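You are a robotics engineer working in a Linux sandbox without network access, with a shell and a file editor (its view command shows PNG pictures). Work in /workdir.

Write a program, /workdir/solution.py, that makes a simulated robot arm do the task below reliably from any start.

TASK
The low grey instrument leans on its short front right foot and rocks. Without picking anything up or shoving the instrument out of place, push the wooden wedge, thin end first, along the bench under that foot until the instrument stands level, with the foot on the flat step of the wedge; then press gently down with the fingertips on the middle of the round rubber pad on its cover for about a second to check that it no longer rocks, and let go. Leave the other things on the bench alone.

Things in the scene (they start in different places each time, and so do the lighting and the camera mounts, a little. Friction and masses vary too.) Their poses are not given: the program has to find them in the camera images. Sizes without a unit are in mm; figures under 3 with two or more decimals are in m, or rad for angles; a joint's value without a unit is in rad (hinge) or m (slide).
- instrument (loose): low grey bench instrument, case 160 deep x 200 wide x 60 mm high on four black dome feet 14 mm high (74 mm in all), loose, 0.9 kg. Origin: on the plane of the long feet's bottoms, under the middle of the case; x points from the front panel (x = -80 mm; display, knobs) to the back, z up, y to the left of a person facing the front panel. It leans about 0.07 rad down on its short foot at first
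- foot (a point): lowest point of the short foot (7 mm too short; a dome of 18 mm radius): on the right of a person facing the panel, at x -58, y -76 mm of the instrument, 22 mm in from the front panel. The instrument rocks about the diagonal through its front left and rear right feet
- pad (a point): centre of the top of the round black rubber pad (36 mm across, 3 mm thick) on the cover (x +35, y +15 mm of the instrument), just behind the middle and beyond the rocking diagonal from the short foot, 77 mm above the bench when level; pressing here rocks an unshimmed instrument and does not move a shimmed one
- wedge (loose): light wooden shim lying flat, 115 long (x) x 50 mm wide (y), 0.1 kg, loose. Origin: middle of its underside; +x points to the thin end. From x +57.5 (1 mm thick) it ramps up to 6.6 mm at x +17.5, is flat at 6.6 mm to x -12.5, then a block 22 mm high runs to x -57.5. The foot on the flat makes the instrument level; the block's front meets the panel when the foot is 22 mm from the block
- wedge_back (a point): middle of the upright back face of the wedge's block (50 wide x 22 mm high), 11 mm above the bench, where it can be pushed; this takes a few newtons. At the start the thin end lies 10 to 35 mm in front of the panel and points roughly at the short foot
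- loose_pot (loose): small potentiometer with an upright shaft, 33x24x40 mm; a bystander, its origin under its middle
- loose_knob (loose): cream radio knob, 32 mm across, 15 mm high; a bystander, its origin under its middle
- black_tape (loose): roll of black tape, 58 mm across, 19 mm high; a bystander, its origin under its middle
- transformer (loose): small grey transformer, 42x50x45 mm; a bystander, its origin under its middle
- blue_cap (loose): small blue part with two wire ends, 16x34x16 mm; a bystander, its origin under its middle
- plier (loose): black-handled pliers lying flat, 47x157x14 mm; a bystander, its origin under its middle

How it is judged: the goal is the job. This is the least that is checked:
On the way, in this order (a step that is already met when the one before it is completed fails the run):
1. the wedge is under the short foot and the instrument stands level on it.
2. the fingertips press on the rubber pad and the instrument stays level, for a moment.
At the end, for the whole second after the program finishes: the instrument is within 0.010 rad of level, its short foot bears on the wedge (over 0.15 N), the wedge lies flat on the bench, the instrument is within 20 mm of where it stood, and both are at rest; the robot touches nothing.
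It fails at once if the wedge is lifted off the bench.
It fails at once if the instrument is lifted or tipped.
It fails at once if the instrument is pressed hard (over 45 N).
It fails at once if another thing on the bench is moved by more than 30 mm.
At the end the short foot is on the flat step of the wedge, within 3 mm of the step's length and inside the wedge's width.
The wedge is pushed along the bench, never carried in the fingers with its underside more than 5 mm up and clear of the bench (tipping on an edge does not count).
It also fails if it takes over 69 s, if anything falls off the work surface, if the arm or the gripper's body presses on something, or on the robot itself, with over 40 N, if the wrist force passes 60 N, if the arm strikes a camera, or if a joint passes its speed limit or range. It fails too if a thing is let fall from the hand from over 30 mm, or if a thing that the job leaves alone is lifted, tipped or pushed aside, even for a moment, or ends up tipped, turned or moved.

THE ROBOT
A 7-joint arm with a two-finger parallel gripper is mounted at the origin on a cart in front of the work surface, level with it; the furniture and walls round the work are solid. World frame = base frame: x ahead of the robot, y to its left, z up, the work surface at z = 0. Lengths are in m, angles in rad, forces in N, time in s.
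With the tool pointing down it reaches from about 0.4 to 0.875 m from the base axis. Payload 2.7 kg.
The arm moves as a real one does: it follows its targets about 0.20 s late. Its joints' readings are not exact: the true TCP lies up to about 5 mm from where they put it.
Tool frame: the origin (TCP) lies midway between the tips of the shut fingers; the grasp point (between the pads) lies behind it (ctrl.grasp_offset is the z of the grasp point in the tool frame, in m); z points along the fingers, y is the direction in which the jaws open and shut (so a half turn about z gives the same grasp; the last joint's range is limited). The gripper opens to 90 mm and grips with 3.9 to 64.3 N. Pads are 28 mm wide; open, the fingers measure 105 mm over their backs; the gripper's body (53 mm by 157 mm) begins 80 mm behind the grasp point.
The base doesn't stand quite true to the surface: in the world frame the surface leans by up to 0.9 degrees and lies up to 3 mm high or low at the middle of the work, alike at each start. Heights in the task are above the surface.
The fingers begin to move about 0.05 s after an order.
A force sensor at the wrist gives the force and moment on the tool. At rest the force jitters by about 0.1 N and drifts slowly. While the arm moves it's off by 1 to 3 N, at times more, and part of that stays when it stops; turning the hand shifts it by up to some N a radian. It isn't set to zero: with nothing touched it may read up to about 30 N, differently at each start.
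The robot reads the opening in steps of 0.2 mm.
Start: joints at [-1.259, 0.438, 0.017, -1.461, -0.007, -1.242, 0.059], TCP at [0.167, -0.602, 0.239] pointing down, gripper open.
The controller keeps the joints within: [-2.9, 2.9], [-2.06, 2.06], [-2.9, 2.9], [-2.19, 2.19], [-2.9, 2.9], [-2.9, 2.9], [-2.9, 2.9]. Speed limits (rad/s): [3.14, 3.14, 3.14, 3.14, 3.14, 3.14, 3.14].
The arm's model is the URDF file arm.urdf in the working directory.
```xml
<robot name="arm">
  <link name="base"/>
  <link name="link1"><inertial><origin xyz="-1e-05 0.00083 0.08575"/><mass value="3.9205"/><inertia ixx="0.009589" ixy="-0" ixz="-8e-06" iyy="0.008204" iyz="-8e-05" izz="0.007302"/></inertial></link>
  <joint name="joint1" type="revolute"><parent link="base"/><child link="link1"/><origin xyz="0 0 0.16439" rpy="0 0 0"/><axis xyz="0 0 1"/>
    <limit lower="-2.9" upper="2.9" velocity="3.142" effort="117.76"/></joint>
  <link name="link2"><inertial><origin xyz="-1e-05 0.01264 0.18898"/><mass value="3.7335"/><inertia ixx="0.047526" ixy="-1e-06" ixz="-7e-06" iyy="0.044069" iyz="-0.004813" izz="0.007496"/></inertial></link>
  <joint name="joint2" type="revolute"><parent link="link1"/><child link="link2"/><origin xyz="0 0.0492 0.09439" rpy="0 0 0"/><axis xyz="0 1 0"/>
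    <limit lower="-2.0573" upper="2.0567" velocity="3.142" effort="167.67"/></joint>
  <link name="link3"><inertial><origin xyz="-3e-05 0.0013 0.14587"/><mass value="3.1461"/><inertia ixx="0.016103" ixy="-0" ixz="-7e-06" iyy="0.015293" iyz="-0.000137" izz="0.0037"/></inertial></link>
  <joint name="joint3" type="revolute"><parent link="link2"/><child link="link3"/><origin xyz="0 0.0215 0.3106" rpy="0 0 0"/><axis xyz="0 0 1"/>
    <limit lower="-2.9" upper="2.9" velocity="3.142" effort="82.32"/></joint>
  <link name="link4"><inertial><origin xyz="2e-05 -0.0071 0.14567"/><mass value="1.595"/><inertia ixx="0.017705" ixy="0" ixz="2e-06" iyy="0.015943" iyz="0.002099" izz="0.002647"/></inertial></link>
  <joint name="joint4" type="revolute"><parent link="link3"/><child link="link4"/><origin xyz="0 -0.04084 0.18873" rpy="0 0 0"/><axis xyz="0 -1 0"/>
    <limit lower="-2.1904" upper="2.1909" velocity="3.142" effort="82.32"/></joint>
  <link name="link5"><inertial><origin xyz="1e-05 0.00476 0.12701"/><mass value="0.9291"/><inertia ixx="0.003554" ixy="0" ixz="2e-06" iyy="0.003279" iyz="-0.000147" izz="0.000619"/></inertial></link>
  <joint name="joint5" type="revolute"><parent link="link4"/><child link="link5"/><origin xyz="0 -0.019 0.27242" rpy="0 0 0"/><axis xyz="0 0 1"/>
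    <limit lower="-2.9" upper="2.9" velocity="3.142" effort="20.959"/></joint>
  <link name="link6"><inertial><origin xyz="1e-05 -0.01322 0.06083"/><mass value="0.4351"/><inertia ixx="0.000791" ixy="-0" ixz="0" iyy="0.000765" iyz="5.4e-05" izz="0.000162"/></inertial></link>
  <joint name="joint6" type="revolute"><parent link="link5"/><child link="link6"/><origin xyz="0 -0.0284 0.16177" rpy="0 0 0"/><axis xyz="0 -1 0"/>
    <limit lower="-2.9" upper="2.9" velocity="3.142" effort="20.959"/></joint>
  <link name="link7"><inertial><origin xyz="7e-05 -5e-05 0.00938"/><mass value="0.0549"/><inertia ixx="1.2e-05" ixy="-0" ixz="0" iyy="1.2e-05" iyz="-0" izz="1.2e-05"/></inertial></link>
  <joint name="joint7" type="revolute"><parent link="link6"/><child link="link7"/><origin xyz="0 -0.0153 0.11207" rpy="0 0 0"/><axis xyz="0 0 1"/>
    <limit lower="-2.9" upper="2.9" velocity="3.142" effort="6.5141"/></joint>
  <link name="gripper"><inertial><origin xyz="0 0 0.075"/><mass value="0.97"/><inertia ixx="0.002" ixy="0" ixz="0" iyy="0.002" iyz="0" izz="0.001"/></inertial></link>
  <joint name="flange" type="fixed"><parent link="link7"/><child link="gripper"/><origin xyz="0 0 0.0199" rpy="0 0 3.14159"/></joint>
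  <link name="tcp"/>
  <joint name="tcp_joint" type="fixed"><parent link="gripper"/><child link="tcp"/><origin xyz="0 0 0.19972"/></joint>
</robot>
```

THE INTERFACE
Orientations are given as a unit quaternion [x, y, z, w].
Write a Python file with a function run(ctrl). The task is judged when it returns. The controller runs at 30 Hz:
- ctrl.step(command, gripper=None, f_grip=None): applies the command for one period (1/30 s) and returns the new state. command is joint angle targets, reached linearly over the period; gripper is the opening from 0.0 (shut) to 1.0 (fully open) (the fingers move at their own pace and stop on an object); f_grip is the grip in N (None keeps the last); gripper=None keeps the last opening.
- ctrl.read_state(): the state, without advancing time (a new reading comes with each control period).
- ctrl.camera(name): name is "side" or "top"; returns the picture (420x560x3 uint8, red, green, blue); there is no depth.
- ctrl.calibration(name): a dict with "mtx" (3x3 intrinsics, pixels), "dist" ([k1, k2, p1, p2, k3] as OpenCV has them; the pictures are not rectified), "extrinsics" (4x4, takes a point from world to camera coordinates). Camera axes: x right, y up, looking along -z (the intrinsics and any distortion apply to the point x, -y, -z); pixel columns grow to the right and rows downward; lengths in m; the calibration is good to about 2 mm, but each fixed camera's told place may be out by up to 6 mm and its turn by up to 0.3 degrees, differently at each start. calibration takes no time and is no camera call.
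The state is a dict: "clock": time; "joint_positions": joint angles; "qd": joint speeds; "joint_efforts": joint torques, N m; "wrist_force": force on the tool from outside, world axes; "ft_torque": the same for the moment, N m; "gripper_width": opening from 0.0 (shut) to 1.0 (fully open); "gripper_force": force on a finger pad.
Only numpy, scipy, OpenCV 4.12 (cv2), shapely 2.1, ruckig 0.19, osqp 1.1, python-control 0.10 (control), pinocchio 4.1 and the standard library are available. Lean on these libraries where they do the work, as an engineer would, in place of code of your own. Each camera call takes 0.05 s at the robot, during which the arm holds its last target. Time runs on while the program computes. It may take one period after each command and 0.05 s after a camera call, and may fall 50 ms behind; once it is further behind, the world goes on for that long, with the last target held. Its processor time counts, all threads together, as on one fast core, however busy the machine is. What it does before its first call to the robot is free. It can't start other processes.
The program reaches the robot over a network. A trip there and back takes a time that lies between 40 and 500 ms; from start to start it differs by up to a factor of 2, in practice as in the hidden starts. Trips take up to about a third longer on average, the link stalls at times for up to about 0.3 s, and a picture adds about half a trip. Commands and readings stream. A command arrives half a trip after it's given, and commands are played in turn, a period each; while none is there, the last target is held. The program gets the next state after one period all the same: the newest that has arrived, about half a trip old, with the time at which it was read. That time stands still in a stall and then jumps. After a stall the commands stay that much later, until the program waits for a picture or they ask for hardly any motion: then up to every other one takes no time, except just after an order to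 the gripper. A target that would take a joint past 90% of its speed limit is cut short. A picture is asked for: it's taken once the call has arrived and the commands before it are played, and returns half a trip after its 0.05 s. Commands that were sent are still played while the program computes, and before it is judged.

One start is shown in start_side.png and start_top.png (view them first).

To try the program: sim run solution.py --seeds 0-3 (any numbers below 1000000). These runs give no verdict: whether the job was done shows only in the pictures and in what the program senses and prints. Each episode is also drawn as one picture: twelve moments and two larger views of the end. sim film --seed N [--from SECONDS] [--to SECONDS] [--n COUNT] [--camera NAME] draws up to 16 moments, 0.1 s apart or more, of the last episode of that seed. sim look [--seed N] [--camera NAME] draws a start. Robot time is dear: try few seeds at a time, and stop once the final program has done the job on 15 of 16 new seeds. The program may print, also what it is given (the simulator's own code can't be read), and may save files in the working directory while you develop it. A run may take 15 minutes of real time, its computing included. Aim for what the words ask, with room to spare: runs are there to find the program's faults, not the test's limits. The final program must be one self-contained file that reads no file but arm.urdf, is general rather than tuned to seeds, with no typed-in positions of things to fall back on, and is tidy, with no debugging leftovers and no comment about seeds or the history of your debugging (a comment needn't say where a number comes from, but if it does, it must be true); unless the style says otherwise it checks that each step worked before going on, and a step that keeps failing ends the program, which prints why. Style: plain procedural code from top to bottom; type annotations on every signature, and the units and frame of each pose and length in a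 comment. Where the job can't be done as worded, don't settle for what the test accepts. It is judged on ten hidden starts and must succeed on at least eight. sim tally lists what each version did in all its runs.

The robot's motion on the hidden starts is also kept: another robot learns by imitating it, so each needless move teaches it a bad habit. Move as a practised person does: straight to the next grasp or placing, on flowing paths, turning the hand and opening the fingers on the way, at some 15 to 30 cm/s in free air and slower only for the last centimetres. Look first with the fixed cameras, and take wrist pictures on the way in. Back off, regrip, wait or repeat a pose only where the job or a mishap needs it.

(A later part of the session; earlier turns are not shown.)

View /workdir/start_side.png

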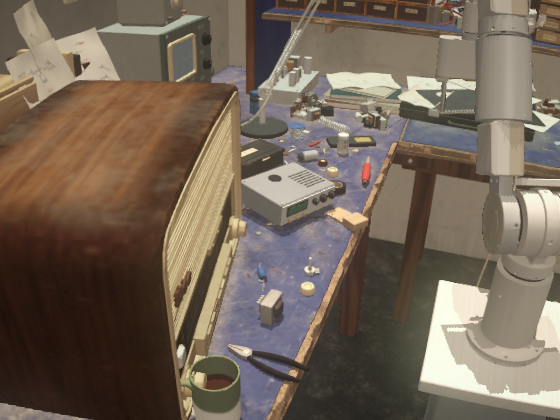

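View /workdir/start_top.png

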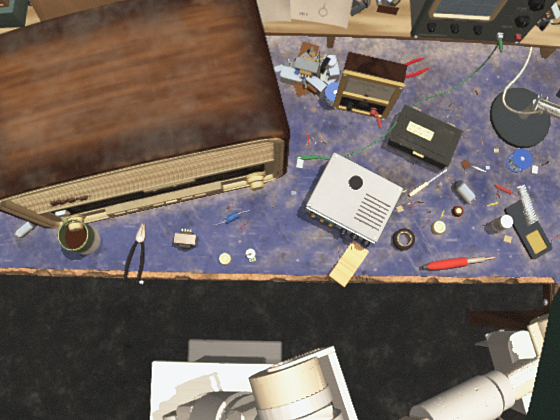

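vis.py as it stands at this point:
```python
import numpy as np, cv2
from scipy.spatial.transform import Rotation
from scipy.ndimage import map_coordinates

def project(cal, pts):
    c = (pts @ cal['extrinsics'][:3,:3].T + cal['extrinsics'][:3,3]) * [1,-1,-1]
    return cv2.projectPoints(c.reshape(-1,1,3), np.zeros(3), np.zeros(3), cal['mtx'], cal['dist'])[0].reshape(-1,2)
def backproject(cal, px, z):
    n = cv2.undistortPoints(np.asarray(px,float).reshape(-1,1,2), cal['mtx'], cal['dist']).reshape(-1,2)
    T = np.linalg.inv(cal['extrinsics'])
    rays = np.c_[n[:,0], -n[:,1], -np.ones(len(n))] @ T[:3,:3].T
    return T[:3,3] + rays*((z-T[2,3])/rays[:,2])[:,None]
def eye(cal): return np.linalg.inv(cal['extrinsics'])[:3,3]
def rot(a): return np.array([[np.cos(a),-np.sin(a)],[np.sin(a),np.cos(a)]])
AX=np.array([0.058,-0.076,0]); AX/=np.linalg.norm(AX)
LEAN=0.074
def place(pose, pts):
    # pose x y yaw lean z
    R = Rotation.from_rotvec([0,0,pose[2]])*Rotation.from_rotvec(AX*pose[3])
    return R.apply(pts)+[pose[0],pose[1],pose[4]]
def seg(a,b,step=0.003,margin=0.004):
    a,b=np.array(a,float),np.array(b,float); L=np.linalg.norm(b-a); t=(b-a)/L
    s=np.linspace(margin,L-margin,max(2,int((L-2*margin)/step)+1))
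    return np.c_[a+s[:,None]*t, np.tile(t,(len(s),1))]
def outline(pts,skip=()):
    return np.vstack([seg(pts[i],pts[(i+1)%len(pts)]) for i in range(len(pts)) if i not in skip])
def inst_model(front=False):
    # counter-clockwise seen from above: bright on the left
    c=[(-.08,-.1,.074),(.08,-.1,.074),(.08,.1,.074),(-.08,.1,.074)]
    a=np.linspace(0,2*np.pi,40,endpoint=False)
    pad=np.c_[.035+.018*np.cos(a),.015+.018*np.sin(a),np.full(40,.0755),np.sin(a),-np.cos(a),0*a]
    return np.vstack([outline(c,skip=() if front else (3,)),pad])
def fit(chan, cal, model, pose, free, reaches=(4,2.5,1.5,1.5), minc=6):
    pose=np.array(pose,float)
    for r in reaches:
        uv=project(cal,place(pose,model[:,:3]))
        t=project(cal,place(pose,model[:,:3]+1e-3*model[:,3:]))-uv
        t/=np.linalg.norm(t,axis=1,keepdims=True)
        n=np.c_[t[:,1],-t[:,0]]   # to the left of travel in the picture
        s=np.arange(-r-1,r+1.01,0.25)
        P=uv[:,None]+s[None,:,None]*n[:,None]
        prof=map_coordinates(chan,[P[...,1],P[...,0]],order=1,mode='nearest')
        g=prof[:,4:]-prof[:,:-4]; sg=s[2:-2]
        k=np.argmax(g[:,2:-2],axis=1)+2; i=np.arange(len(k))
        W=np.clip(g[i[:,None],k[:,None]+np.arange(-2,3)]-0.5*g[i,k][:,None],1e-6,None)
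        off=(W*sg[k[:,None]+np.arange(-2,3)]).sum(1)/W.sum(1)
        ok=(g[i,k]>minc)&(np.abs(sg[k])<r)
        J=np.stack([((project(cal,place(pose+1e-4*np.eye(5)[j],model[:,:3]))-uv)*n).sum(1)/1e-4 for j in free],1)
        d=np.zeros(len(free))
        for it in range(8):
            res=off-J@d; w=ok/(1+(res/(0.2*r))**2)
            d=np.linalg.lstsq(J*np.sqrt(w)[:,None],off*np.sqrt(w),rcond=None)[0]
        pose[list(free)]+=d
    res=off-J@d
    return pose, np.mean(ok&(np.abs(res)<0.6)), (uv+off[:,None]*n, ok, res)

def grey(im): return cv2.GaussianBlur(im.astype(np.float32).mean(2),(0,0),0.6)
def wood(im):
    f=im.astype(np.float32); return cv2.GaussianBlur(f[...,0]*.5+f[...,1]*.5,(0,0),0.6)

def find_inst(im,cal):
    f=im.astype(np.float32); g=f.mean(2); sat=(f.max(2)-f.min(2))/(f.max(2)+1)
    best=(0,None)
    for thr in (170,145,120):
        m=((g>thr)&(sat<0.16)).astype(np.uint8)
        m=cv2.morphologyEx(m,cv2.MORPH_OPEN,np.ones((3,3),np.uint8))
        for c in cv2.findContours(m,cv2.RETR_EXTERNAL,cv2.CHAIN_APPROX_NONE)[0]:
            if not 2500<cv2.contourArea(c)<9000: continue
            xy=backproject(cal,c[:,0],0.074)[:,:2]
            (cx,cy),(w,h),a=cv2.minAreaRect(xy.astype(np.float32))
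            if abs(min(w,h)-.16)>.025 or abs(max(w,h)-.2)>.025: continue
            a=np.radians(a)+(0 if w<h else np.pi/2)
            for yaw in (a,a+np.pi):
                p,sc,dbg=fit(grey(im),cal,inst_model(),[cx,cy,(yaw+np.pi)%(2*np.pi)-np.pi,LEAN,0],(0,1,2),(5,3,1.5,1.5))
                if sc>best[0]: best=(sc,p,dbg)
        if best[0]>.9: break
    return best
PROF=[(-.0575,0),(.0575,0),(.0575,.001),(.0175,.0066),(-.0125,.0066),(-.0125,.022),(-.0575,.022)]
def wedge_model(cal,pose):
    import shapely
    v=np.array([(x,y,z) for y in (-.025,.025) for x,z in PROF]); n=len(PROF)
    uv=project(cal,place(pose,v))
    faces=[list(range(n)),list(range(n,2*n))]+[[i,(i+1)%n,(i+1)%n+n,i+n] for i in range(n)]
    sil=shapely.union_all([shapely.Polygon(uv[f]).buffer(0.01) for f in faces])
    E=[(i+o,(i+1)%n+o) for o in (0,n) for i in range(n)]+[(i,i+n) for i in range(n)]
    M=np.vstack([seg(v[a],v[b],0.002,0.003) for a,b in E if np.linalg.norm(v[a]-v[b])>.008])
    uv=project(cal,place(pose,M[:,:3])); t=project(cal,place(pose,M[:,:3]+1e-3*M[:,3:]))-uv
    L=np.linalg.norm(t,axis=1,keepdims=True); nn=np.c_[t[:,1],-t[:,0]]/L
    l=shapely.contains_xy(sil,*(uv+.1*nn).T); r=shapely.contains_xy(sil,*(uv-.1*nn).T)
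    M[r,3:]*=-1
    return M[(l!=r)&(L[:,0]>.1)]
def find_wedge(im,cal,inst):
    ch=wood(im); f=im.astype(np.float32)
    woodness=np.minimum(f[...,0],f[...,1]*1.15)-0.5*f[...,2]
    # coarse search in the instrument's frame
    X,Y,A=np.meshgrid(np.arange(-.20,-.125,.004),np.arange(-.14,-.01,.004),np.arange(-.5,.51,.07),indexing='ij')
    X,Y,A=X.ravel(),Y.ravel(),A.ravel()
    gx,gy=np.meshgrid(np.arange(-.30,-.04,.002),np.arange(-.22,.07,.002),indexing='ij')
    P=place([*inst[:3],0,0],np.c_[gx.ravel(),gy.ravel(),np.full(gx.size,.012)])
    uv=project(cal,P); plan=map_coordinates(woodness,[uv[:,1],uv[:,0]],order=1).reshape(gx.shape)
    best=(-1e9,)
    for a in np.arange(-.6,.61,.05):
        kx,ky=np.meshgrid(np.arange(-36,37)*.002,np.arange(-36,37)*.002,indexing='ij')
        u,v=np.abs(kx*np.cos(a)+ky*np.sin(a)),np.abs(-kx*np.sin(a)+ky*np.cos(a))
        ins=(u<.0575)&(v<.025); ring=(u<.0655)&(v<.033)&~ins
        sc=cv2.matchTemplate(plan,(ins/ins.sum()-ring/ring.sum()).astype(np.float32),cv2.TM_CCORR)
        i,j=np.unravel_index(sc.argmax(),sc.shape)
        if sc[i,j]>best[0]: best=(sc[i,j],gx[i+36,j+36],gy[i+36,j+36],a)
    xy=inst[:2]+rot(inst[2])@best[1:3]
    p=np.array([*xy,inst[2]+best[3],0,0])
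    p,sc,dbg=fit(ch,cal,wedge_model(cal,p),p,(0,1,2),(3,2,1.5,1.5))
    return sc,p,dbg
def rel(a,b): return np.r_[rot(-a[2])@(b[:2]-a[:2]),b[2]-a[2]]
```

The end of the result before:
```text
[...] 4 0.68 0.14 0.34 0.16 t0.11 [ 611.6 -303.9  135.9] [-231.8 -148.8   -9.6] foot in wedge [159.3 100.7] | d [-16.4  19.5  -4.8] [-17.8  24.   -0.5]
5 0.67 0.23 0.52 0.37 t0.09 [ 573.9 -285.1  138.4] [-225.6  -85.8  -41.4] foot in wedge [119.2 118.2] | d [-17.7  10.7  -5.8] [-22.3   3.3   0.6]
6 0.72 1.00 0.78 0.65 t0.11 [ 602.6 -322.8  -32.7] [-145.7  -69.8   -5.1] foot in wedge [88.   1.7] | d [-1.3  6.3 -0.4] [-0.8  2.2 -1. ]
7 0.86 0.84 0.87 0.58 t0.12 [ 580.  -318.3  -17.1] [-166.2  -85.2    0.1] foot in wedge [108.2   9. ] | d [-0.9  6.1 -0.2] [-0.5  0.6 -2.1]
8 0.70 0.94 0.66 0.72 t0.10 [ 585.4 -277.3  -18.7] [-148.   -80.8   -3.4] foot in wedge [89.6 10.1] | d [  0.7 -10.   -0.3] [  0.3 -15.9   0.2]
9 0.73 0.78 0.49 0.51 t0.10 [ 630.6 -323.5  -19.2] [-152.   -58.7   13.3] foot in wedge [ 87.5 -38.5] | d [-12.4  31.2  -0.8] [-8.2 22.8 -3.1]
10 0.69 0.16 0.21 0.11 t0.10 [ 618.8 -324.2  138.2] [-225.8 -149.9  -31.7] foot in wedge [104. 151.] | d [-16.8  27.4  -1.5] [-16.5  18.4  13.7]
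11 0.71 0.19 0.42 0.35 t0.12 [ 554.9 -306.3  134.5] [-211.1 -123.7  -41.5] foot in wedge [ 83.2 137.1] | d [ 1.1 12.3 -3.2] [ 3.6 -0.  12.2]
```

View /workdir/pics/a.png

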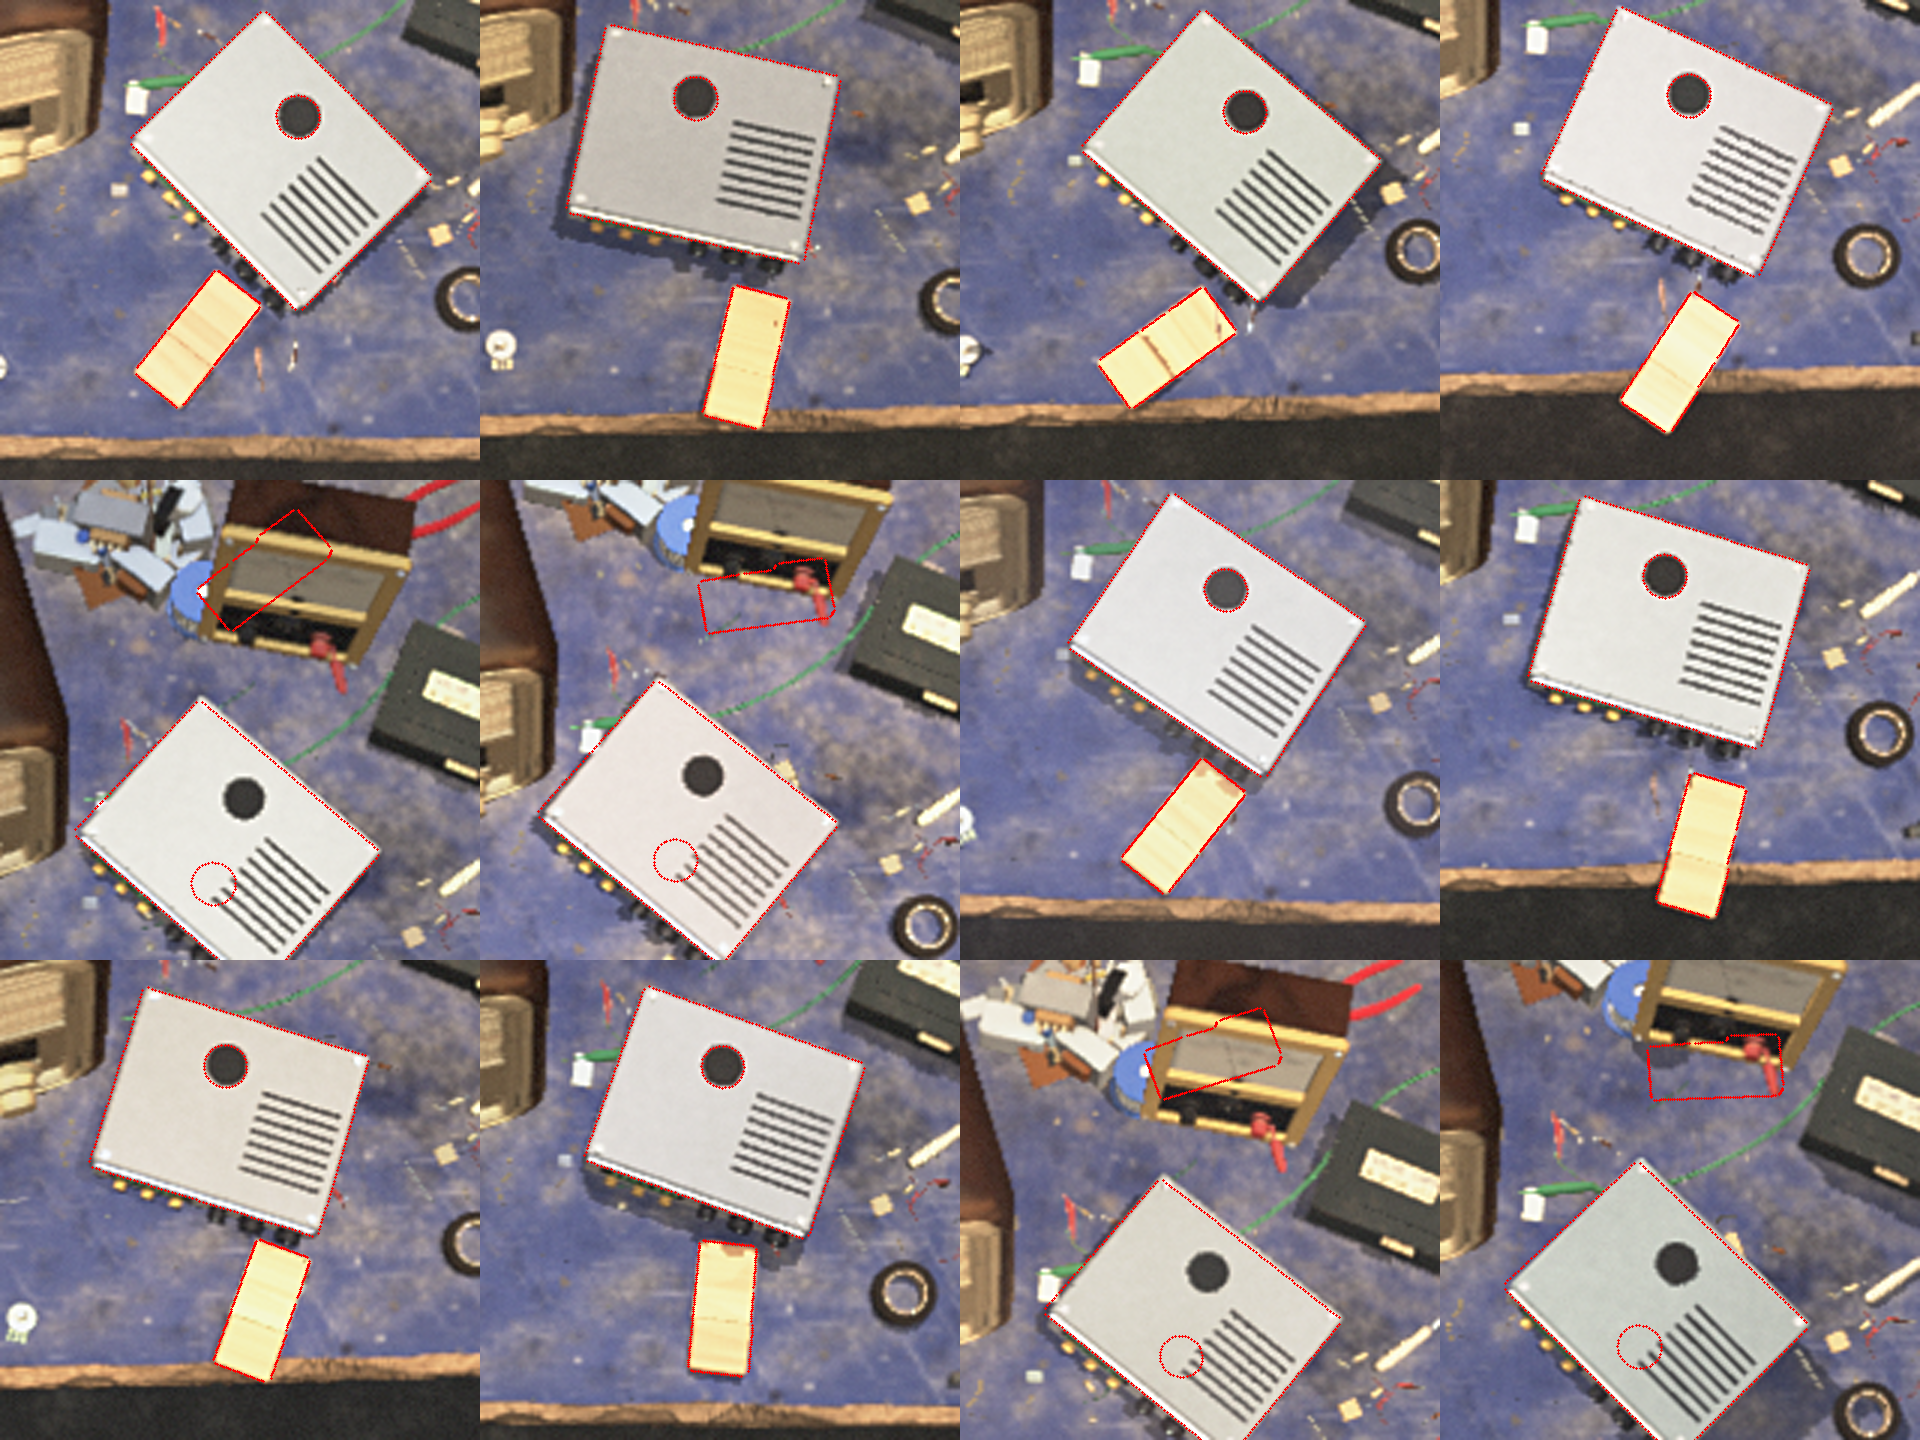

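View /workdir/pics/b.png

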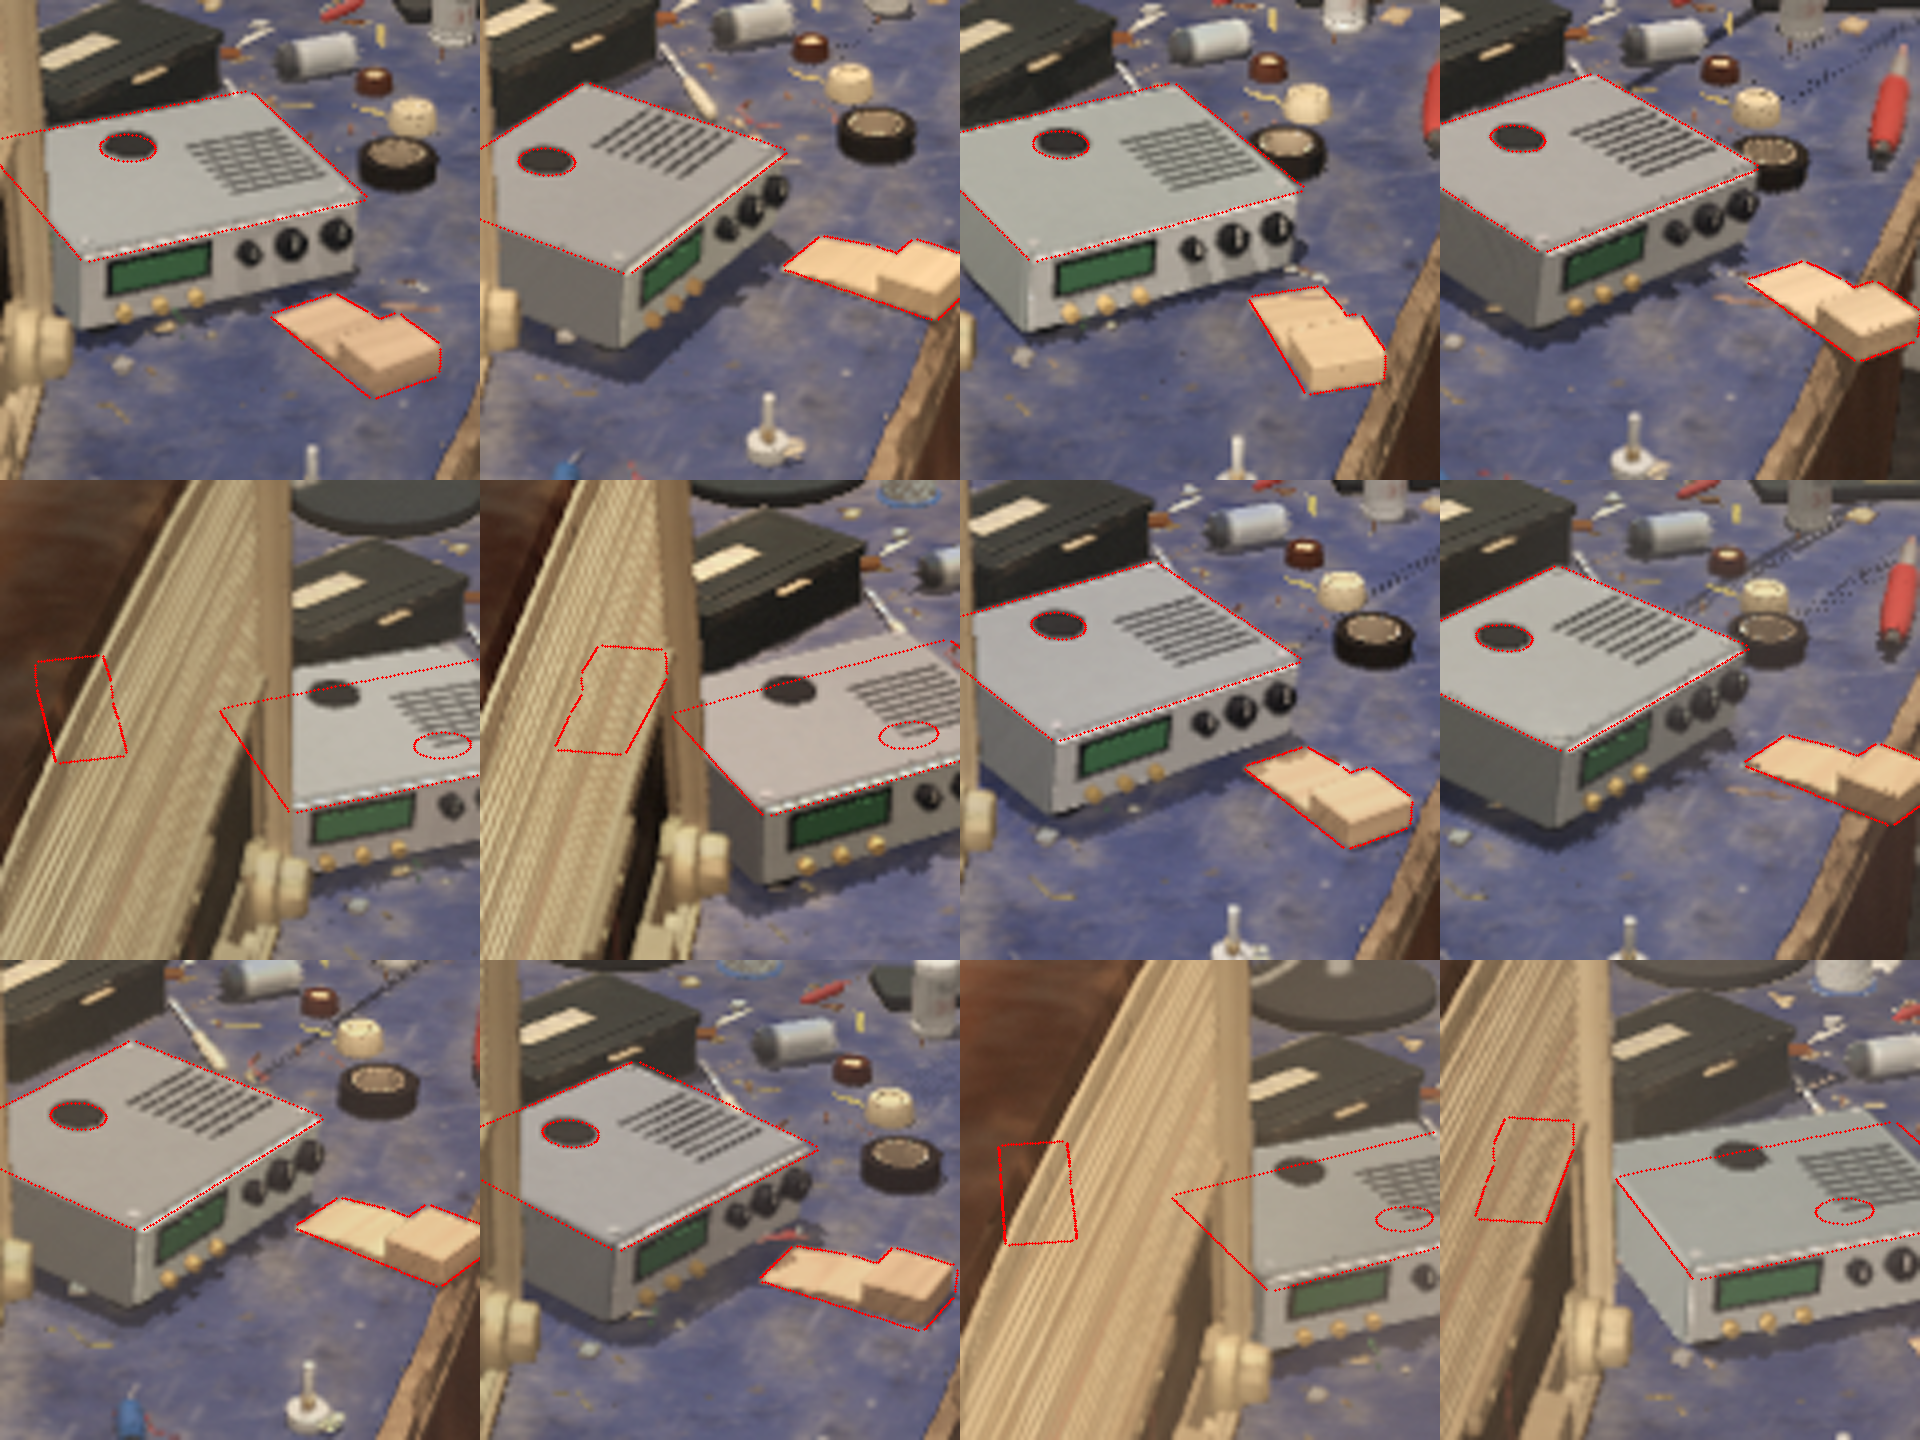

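```bash
cd /workdir; python - <<'E'
s=open('vis.py').read()
s=s.replace("""            for yaw in (a,a+np.pi):
""","""            def dark(yaw):
                u=project(cal,place([cx,cy,yaw,LEAN,0],np.array([[.035,.015,.077]])))[0]
                return cv2.getRectSubPix(g,(7,7),tuple(u)).mean()
            for yaw in [min((a,a+np.pi),key=dark)]:
""").replace("(-.08,-.1,.074),(.08,-.1,.074),(.08,.1,.074),(-.08,.1,.074)","(-.08,-.099,.074),(.079,-.099,.074),(.079,.099,.074),(-.08,.099,.074)")
open('vis.py','w').write(s)
E
python t1.py
cat > mot.py <<'E'
import pinocchio as pin, pickle
M=pin.buildModelFromUrdf('arm.urdf'); D=M.createData(); TCP=M.getFrameId('tcp')
def fk(q):
    pin.framesForwardKinematics(M,D,np.asarray(q)); T=D.oMf[TCP]
    return np.r_[T.translation,np.arctan2(T.rotation[1,0],T.rotation[0,0])]
def ik(p,q):
    q=q.copy(); c,s=np.cos(p[3]),np.sin(p[3]); R=np.array([[c,s,0],[s,-c,0],[0,0,-1]])
    for _ in range(20):
        J=pin.computeFrameJacobian(M,D,q,TCP,pin.LOCAL_WORLD_ALIGNED); pin.framesForwardKinematics(M,D,q); T=D.oMf[TCP]
        e=np.r_[p[:3]-T.translation,pin.log3(R@T.rotation.T)]
        if np.abs(e).max()<1e-6: break
        idx=[0,1,3,4,5,6]; q[idx]+=np.linalg.solve(J[:,idx],e)
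    return q
LOG=[]
class A: pass
def step(ctrl,p,g=None):
    A.q=ik(p,A.q); A.p=np.array(p); s=ctrl.step(A.q,g); LOG.append(dict(s,cmd=A.p,tcp=fk(s['joint_positions']))); return s
def move(ctrl,pts,T,g=None):
    from scipy.interpolate import BPoly
    B=BPoly(np.array([A.p,*pts])[:,None,:],[0,1]); n=int(T*30)
    for i in range(1,n+1):
        u=i/n; step(ctrl,B(u**3*(10-15*u+6*u*u)),g)
def hold(ctrl,T):
    for i in range(int(T*30)): step(ctrl,A.p)
E
cat > e1.py <<'E'
def run(ctrl):
    d={'cal':{c:ctrl.calibration(c) for c in ('top','side')},'shots':[]}
    def shot(n):
        d['shots'].append(dict(name=n,top=ctrl.camera('top'),side=ctrl.camera('side'),state=ctrl.read_state(),cmd=A.p))
    A.q=ctrl.read_state()['joint_positions'].copy(); A.p=fk(A.q)
    shot('start'); im=d['shots'][0]['top']; cal=d['cal']['top']
    _,pi,_=find_inst(im,cal); _,pw,_=find_wedge(im,cal,pi); d['pi']=pi; d['pw']=pw
    xy=pw[:2]+rot(pw[2])@[-.0575-.014-.02,0]
    p=np.r_[xy,.014,pw[2]]
    move(ctrl,[p+[0,0,.15,0],p],2.5,.034/.09); hold(ctrl,.5); shot('pre')
    pad=place(pi,np.array([[.035,.015,.077]]))[0]
    p=np.r_[pad+[0,0,.014],pi[2]]
    move(ctrl,[A.p+[0,0,.2,0],p+[0,0,.1,0],p],2.2,0.); hold(ctrl,.7); shot('pad')
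    f0=LOG[-1]['wrist_force']; d['i0']=len(LOG)
    for i in range(200):
        s=step(ctrl,A.p-[0,0,.005/30,0])
        if s['wrist_force'][2]-f0[2]>5: break
    hold(ctrl,1); shot('press')
    move(ctrl,[A.p+[0,0,.04,0]],.8); hold(ctrl,.4)
    d['log']=LOG
    k='%05d'%(abs(cal['extrinsics'][0,3])*1e7%1e5); print('key',k)
    pickle.dump(d,open(f'data/e1_{k}.pkl','wb'))
E
cat vis.py mot.py e1.py > x1.py; sim run x1.py --seeds 0-1; ls data pics
```

```text
0 0.99 0.96 0.69 0.62 t0.10 [ 612.3 -326.2  -45.4] [-150.5  -58.8    6.7] foot in wedge [ 89.9 -27.9] | d [-12.7  26.5   1.2] [-8.1 15.7 -1.1]
1 0.98 0.98 0.72 0.71 t0.08 [ 595.7 -270.9  -13.4] [-162.6  -79.4   -2. ] foot in wedge [104.4   7.1] | d [ 1.9 -5.6 -0.3] [  1.9 -12.   -0.9]
2 0.98 0.94 0.75 0.76 t0.08 [ 588.1 -322.6  -42.7] [-156.   -67.3  -13.1] foot in wedge [97.4 13.8] | d [-2.1 21.2  0.8] [ 1.9 13.2 -1.1]
3 0.96 0.94 0.69 0.74 t0.08 [ 571.2 -333.4  -25.6] [-169.   -78.7   -9.3] foot in wedge [109.1  20.6] | d [ 2.5 -3.1 -1.1] [ 0.4 -7.7 -1.1]
4 0.95 0.99 0.57 0.61 t0.08 [ 622.5 -306.9  -43.3] [-154.3  -80.6   -9.7] foot in wedge [94.2 20.7] | d [ 3.8 15.8  0.6] [ 7.3  5.  -0.3]
5 0.87 0.94 0.71 0.52 t0.08 [ 584.8 -287.7  -40.8] [-152.4  -78.1   -8. ] foot in wedge [93.2 15.2] | d [1.3 5.2 0. ] [ 0.2 -1.   2.3]
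6 0.99 1.00 0.80 0.65 t0.08 [ 603.8 -322.7  -32.8] [-146.6  -70.7   -5. ] foot in wedge [88.7  2.5] | d [-1.9  5.4 -0.8] [-0.8  2.1 -1. ]
7 0.99 0.84 0.88 0.58 t0.08 [ 580.9 -318.3  -17.2] [-166.9  -85.5    0.1] foot in wedge [108.9   9.3] | d [-0.8  5.8 -0.4] [-0.5  0.4 -2. ]
8 0.98 0.95 0.66 0.73 t0.08 [ 586.2 -278.2  -18.8] [-149.   -80.3   -3.4] foot in wedge [90.6  9.6] | d [ 1.  -9.7 -0.8] [  0.3 -16.    0.4]
9 0.99 0.78 0.61 0.51 t0.08 [ 631.6 -323.1  -19.3] [-152.8  -59.6   13.4] foot in wedge [ 88.5 -37.9] | d [-13.7  30.2   0.9] [-8.2 22.8 -3.1]
10 0.96 0.94 0.55 0.67 t0.08 [ 630.2 -327.4  -40.9] [-157.1  -90.1   10.1] foot in wedge [100.   -3.6] | d [-3.7 17.9 -0.6] [0.6 9.3 0.3]
11 0.91 0.98 0.77 0.86 t0.08 [ 565.9 -309.7  -44.8] [-166.7  -59.5  -11.1] foot in wedge [109.8   4.7] | d [19.   1.9 -0.3] [19.6 -3.6 -0.1]
seed 0: ran (15.67 s, 0.18 s of it while the program computed)
  peaks (forces smoothed over 0.04 s; joint_speed as a share of its limit): {'wrist_N': 11.39, 'joint_speed': 0.31}
  printed:
    key 88689
seed 1: stopped at 6.47 s: the arm or the gripper's body pressed on something with over 40 N (arm wrist1 on radio_c1) (6.47 s, 0.2 s of it while the program computed)
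  peaks (forces smoothed over 0.04 s; joint_speed as a share of its limit): {'wrist_N': 2.73, 'joint_speed': 0.26}
seed 0 drawn, picture: /workdir/pics/film_16_0.png
seed 1 drawn, picture: /workdir/pics/film_16_1.png
2 run
data:
e1_88689.pkl
s0.pkl
s1.pkl
s10.pkl
s11.pkl
s2.pkl
s3.pkl
s4.pkl
s5.pkl
s6.pkl
s7.pkl
s8.pkl
s9.pkl

pics:
a.png
b.png
film_16_0.png
film_16_1.png
look_1.png
m_side.png
m_top.png
z.png
```

View /workdir/pics/film_16_1.png

```bash
cd /workdir; cat > t2.py <<'E'
from vis import *
import pickle
d=pickle.load(open('data/e1_88689.pkl','rb'))
R=[]
for c in ('top','side'):
    r=[]
    for s in d['shots'][1:3]:
        u=np.round(project(d['cal'][c],s['cmd'][None,:3]+[0,0,.06])[0]).astype(int)
        r.append(cv2.resize(s[c][max(0,u[1]-70):u[1]+70,u[0]-90:u[0]+90,::-1],None,fx=5,fy=5,interpolation=cv2.INTER_CUBIC))
    R.append(np.hstack(r))
cv2.imwrite('pics/a.png',np.vstack(R))
np.set_printoptions(precision=2,suppress=True,linewidth=200)
for l in d['log'][d['i0']::4]: print('%.2f'%l['clock'],l['cmd'][:3]*1e3,l['tcp'][:3]*1e3,l['wrist_force'])
E
python t2.py
```

View /workdir/pics/a.png

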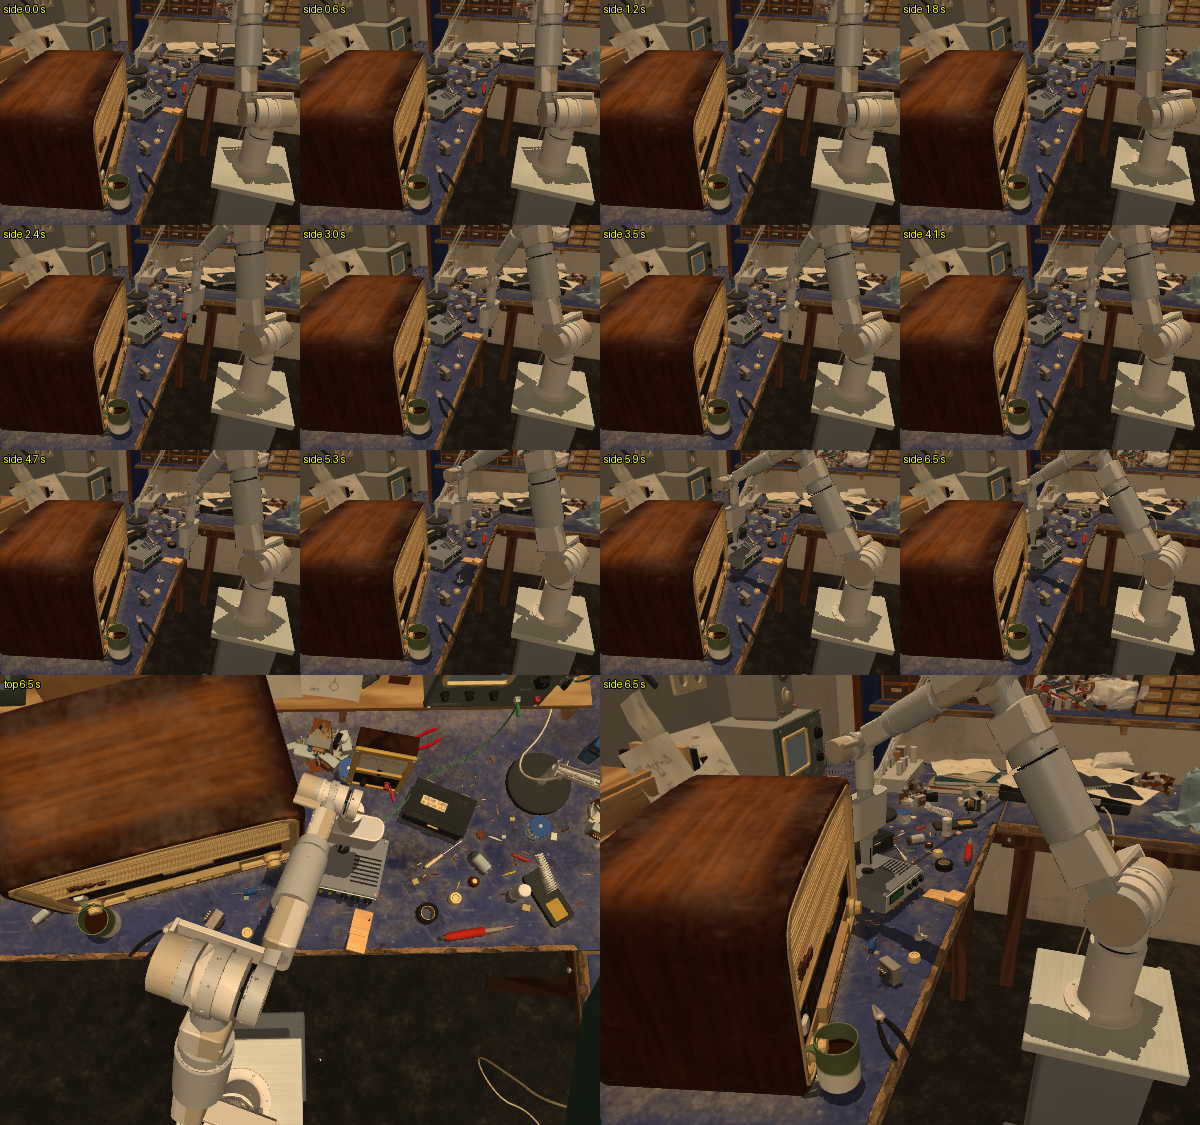

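```text
7.38 [ 641.85 -339.79   93.35] [ 641.82 -339.88   93.52] [  4.86  11.23 -18.53]
7.53 [ 641.85 -339.79   92.69] [ 641.82 -339.88   93.53] [  4.83  11.3  -18.58]
7.65 [ 641.85 -339.79   92.02] [ 641.87 -339.9    93.45] [  4.74  11.23 -18.57]
7.79 [ 641.85 -339.79   91.35] [ 642.07 -339.99   93.1 ] [  4.98  11.53 -18.59]
7.92 [ 641.85 -339.79   90.69] [ 642.3  -340.09   92.65] [  4.95  11.67 -18.28]
8.06 [ 641.85 -339.79   90.02] [ 642.54 -340.21   92.19] [  5.04  11.4  -18.69]
8.19 [ 641.85 -339.79   89.35] [ 642.8  -340.32   91.73] [  4.98  11.49 -18.4 ]
8.32 [ 641.85 -339.79   88.69] [ 643.05 -340.44   91.27] [  4.91  10.77 -18.24]
8.44 [ 641.85 -339.79   88.02] [ 643.28 -340.54   90.87] [  4.62  11.03 -18.4 ]
8.59 [ 641.85 -339.79   87.35] [ 643.3  -340.54   90.13] [  5.03  11.05 -18.76]
8.72 [ 641.85 -339.79   86.69] [ 642.4  -340.1    88.74] [  5.3   11.15 -18.26]
8.86 [ 641.85 -339.79   86.02] [ 642.09 -339.95   87.81] [  4.77  11.15 -18.93]
8.99 [ 641.85 -339.79   85.35] [ 641.97 -339.89   87.05] [  4.82  10.8  -18.16]
9.12 [ 641.85 -339.79   84.69] [ 641.91 -339.85   86.38] [  4.67  10.79 -18.45]
9.23 [ 641.85 -339.79   84.02] [ 641.88 -339.83   85.77] [  4.79  11.08 -18.55]
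9.39 [ 641.85 -339.79   83.35] [ 641.86 -339.81   84.97] [  4.72  11.07 -18.31]
9.53 [ 641.85 -339.79   82.69] [ 641.86 -339.8    84.29] [  5.01  11.12 -18.72]
9.66 [ 641.85 -339.79   82.02] [ 641.85 -339.8    83.63] [  5.11  10.72 -18.37]
9.78 [ 641.85 -339.79   81.35] [ 641.86 -339.79   83.09] [  4.93  10.95 -18.49]
9.92 [ 641.85 -339.79   80.69] [ 641.86 -339.79   82.41] [  4.89  11.08 -18.56]
10.05 [ 641.85 -339.79   80.02] [ 641.86 -339.78   81.74] [  4.79  11.18 -18.56]
10.18 [ 641.85 -339.79   79.35] [ 641.86 -339.78   81.07] [  4.96  11.29 -18.45]
10.31 [ 641.85 -339.79   78.69] [ 641.86 -339.77   80.44] [  4.99  10.75 -18.5 ]
10.46 [ 641.85 -339.79   78.02] [ 641.86 -339.77   79.7 ] [  5.04  11.15 -18.6 ]
10.58 [ 641.85 -339.79   77.35] [ 641.87 -339.75   79.07] [  4.92  11.05 -18.31]
10.72 [ 641.85 -339.79   76.69] [ 641.87 -339.76   78.36] [  5.14  10.92 -18.31]
10.86 [ 641.85 -339.79   76.02] [ 641.87 -339.75   77.69] [  4.81  10.95 -18.37]
10.99 [ 641.85 -339.79   75.35] [ 641.87 -339.74   77.02] [  4.91  11.16 -18.62]
11.10 [ 641.85 -339.79   74.69] [ 641.87 -339.74   76.48] [  4.95  10.82 -18.65]
11.26 [ 641.85 -339.79   74.02] [ 642.05 -339.8    76.01] [  4.6   11.29 -16.71]
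11.38 [ 641.85 -339.79   73.35] [ 642.38 -339.9    75.71] [  5.26  11.89 -15.75]
11.53 [ 641.85 -339.79   72.69] [ 642.8  -340.01   75.32] [  6.49  12.76 -14.27]
11.64 [ 641.85 -339.79   72.35] [ 643.16 -340.1    75.  ] [  7.51  13.42 -12.17]
11.79 [ 641.85 -339.79   72.35] [ 643.59 -340.21   74.68] [  8.34  14.47 -11.63]
11.90 [ 641.85 -339.79   72.35] [ 643.82 -340.27   74.51] [  8.98  15.04 -11.21]
12.06 [ 641.85 -339.79   72.35] [ 643.92 -340.3    74.43] [  9.08  15.48 -11.03]
12.19 [ 641.85 -339.79   72.35] [ 643.95 -340.3    74.42] [  9.04  15.43 -11.02]
12.32 [ 641.85 -339.79   72.35] [ 643.95 -340.3    74.42] [  9.01  15.51 -11.  ]
12.45 [ 641.85 -339.79   72.35] [ 643.95 -340.3    74.42] [  9.01  15.45 -10.95]
12.59 [ 641.85 -339.79   72.35] [ 643.95 -340.3    74.42] [  8.97  15.53 -11.02]
13.18 [ 641.85 -339.79   73.77] [ 643.95 -340.3    74.42] [  9.06  15.48 -11.  ]
13.30 [ 641.85 -339.79   80.75] [ 643.95 -340.31   74.42] [  9.06  15.41 -11.13]
13.44 [ 641.85 -339.79   92.35] [ 643.95 -340.3    74.42] [  9.    15.51 -11.01]
13.57 [ 641.85 -339.79  103.96] [ 642.87 -340.02   75.04] [  9.98  11.87 -10.89]
13.70 [ 641.85 -339.79  110.93] [ 637.6  -337.8    78.52] [  4.42  11.   -19.91]
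13.84 [ 641.85 -339.79  112.35] [ 639.08 -338.62   92.62] [  3.92  10.29 -18.05]
13.97 [ 641.85 -339.79  112.35] [ 641.2  -339.72  105.13] [  3.71  11.14 -16.19]
14.11 [ 641.85 -339.79  112.35] [ 641.62 -339.96  110.32] [  4.99  11.24 -18.08]
14.23 [ 641.85 -339.79  112.35] [ 641.56 -339.93  111.51] [  4.79  11.19 -18.71]
```

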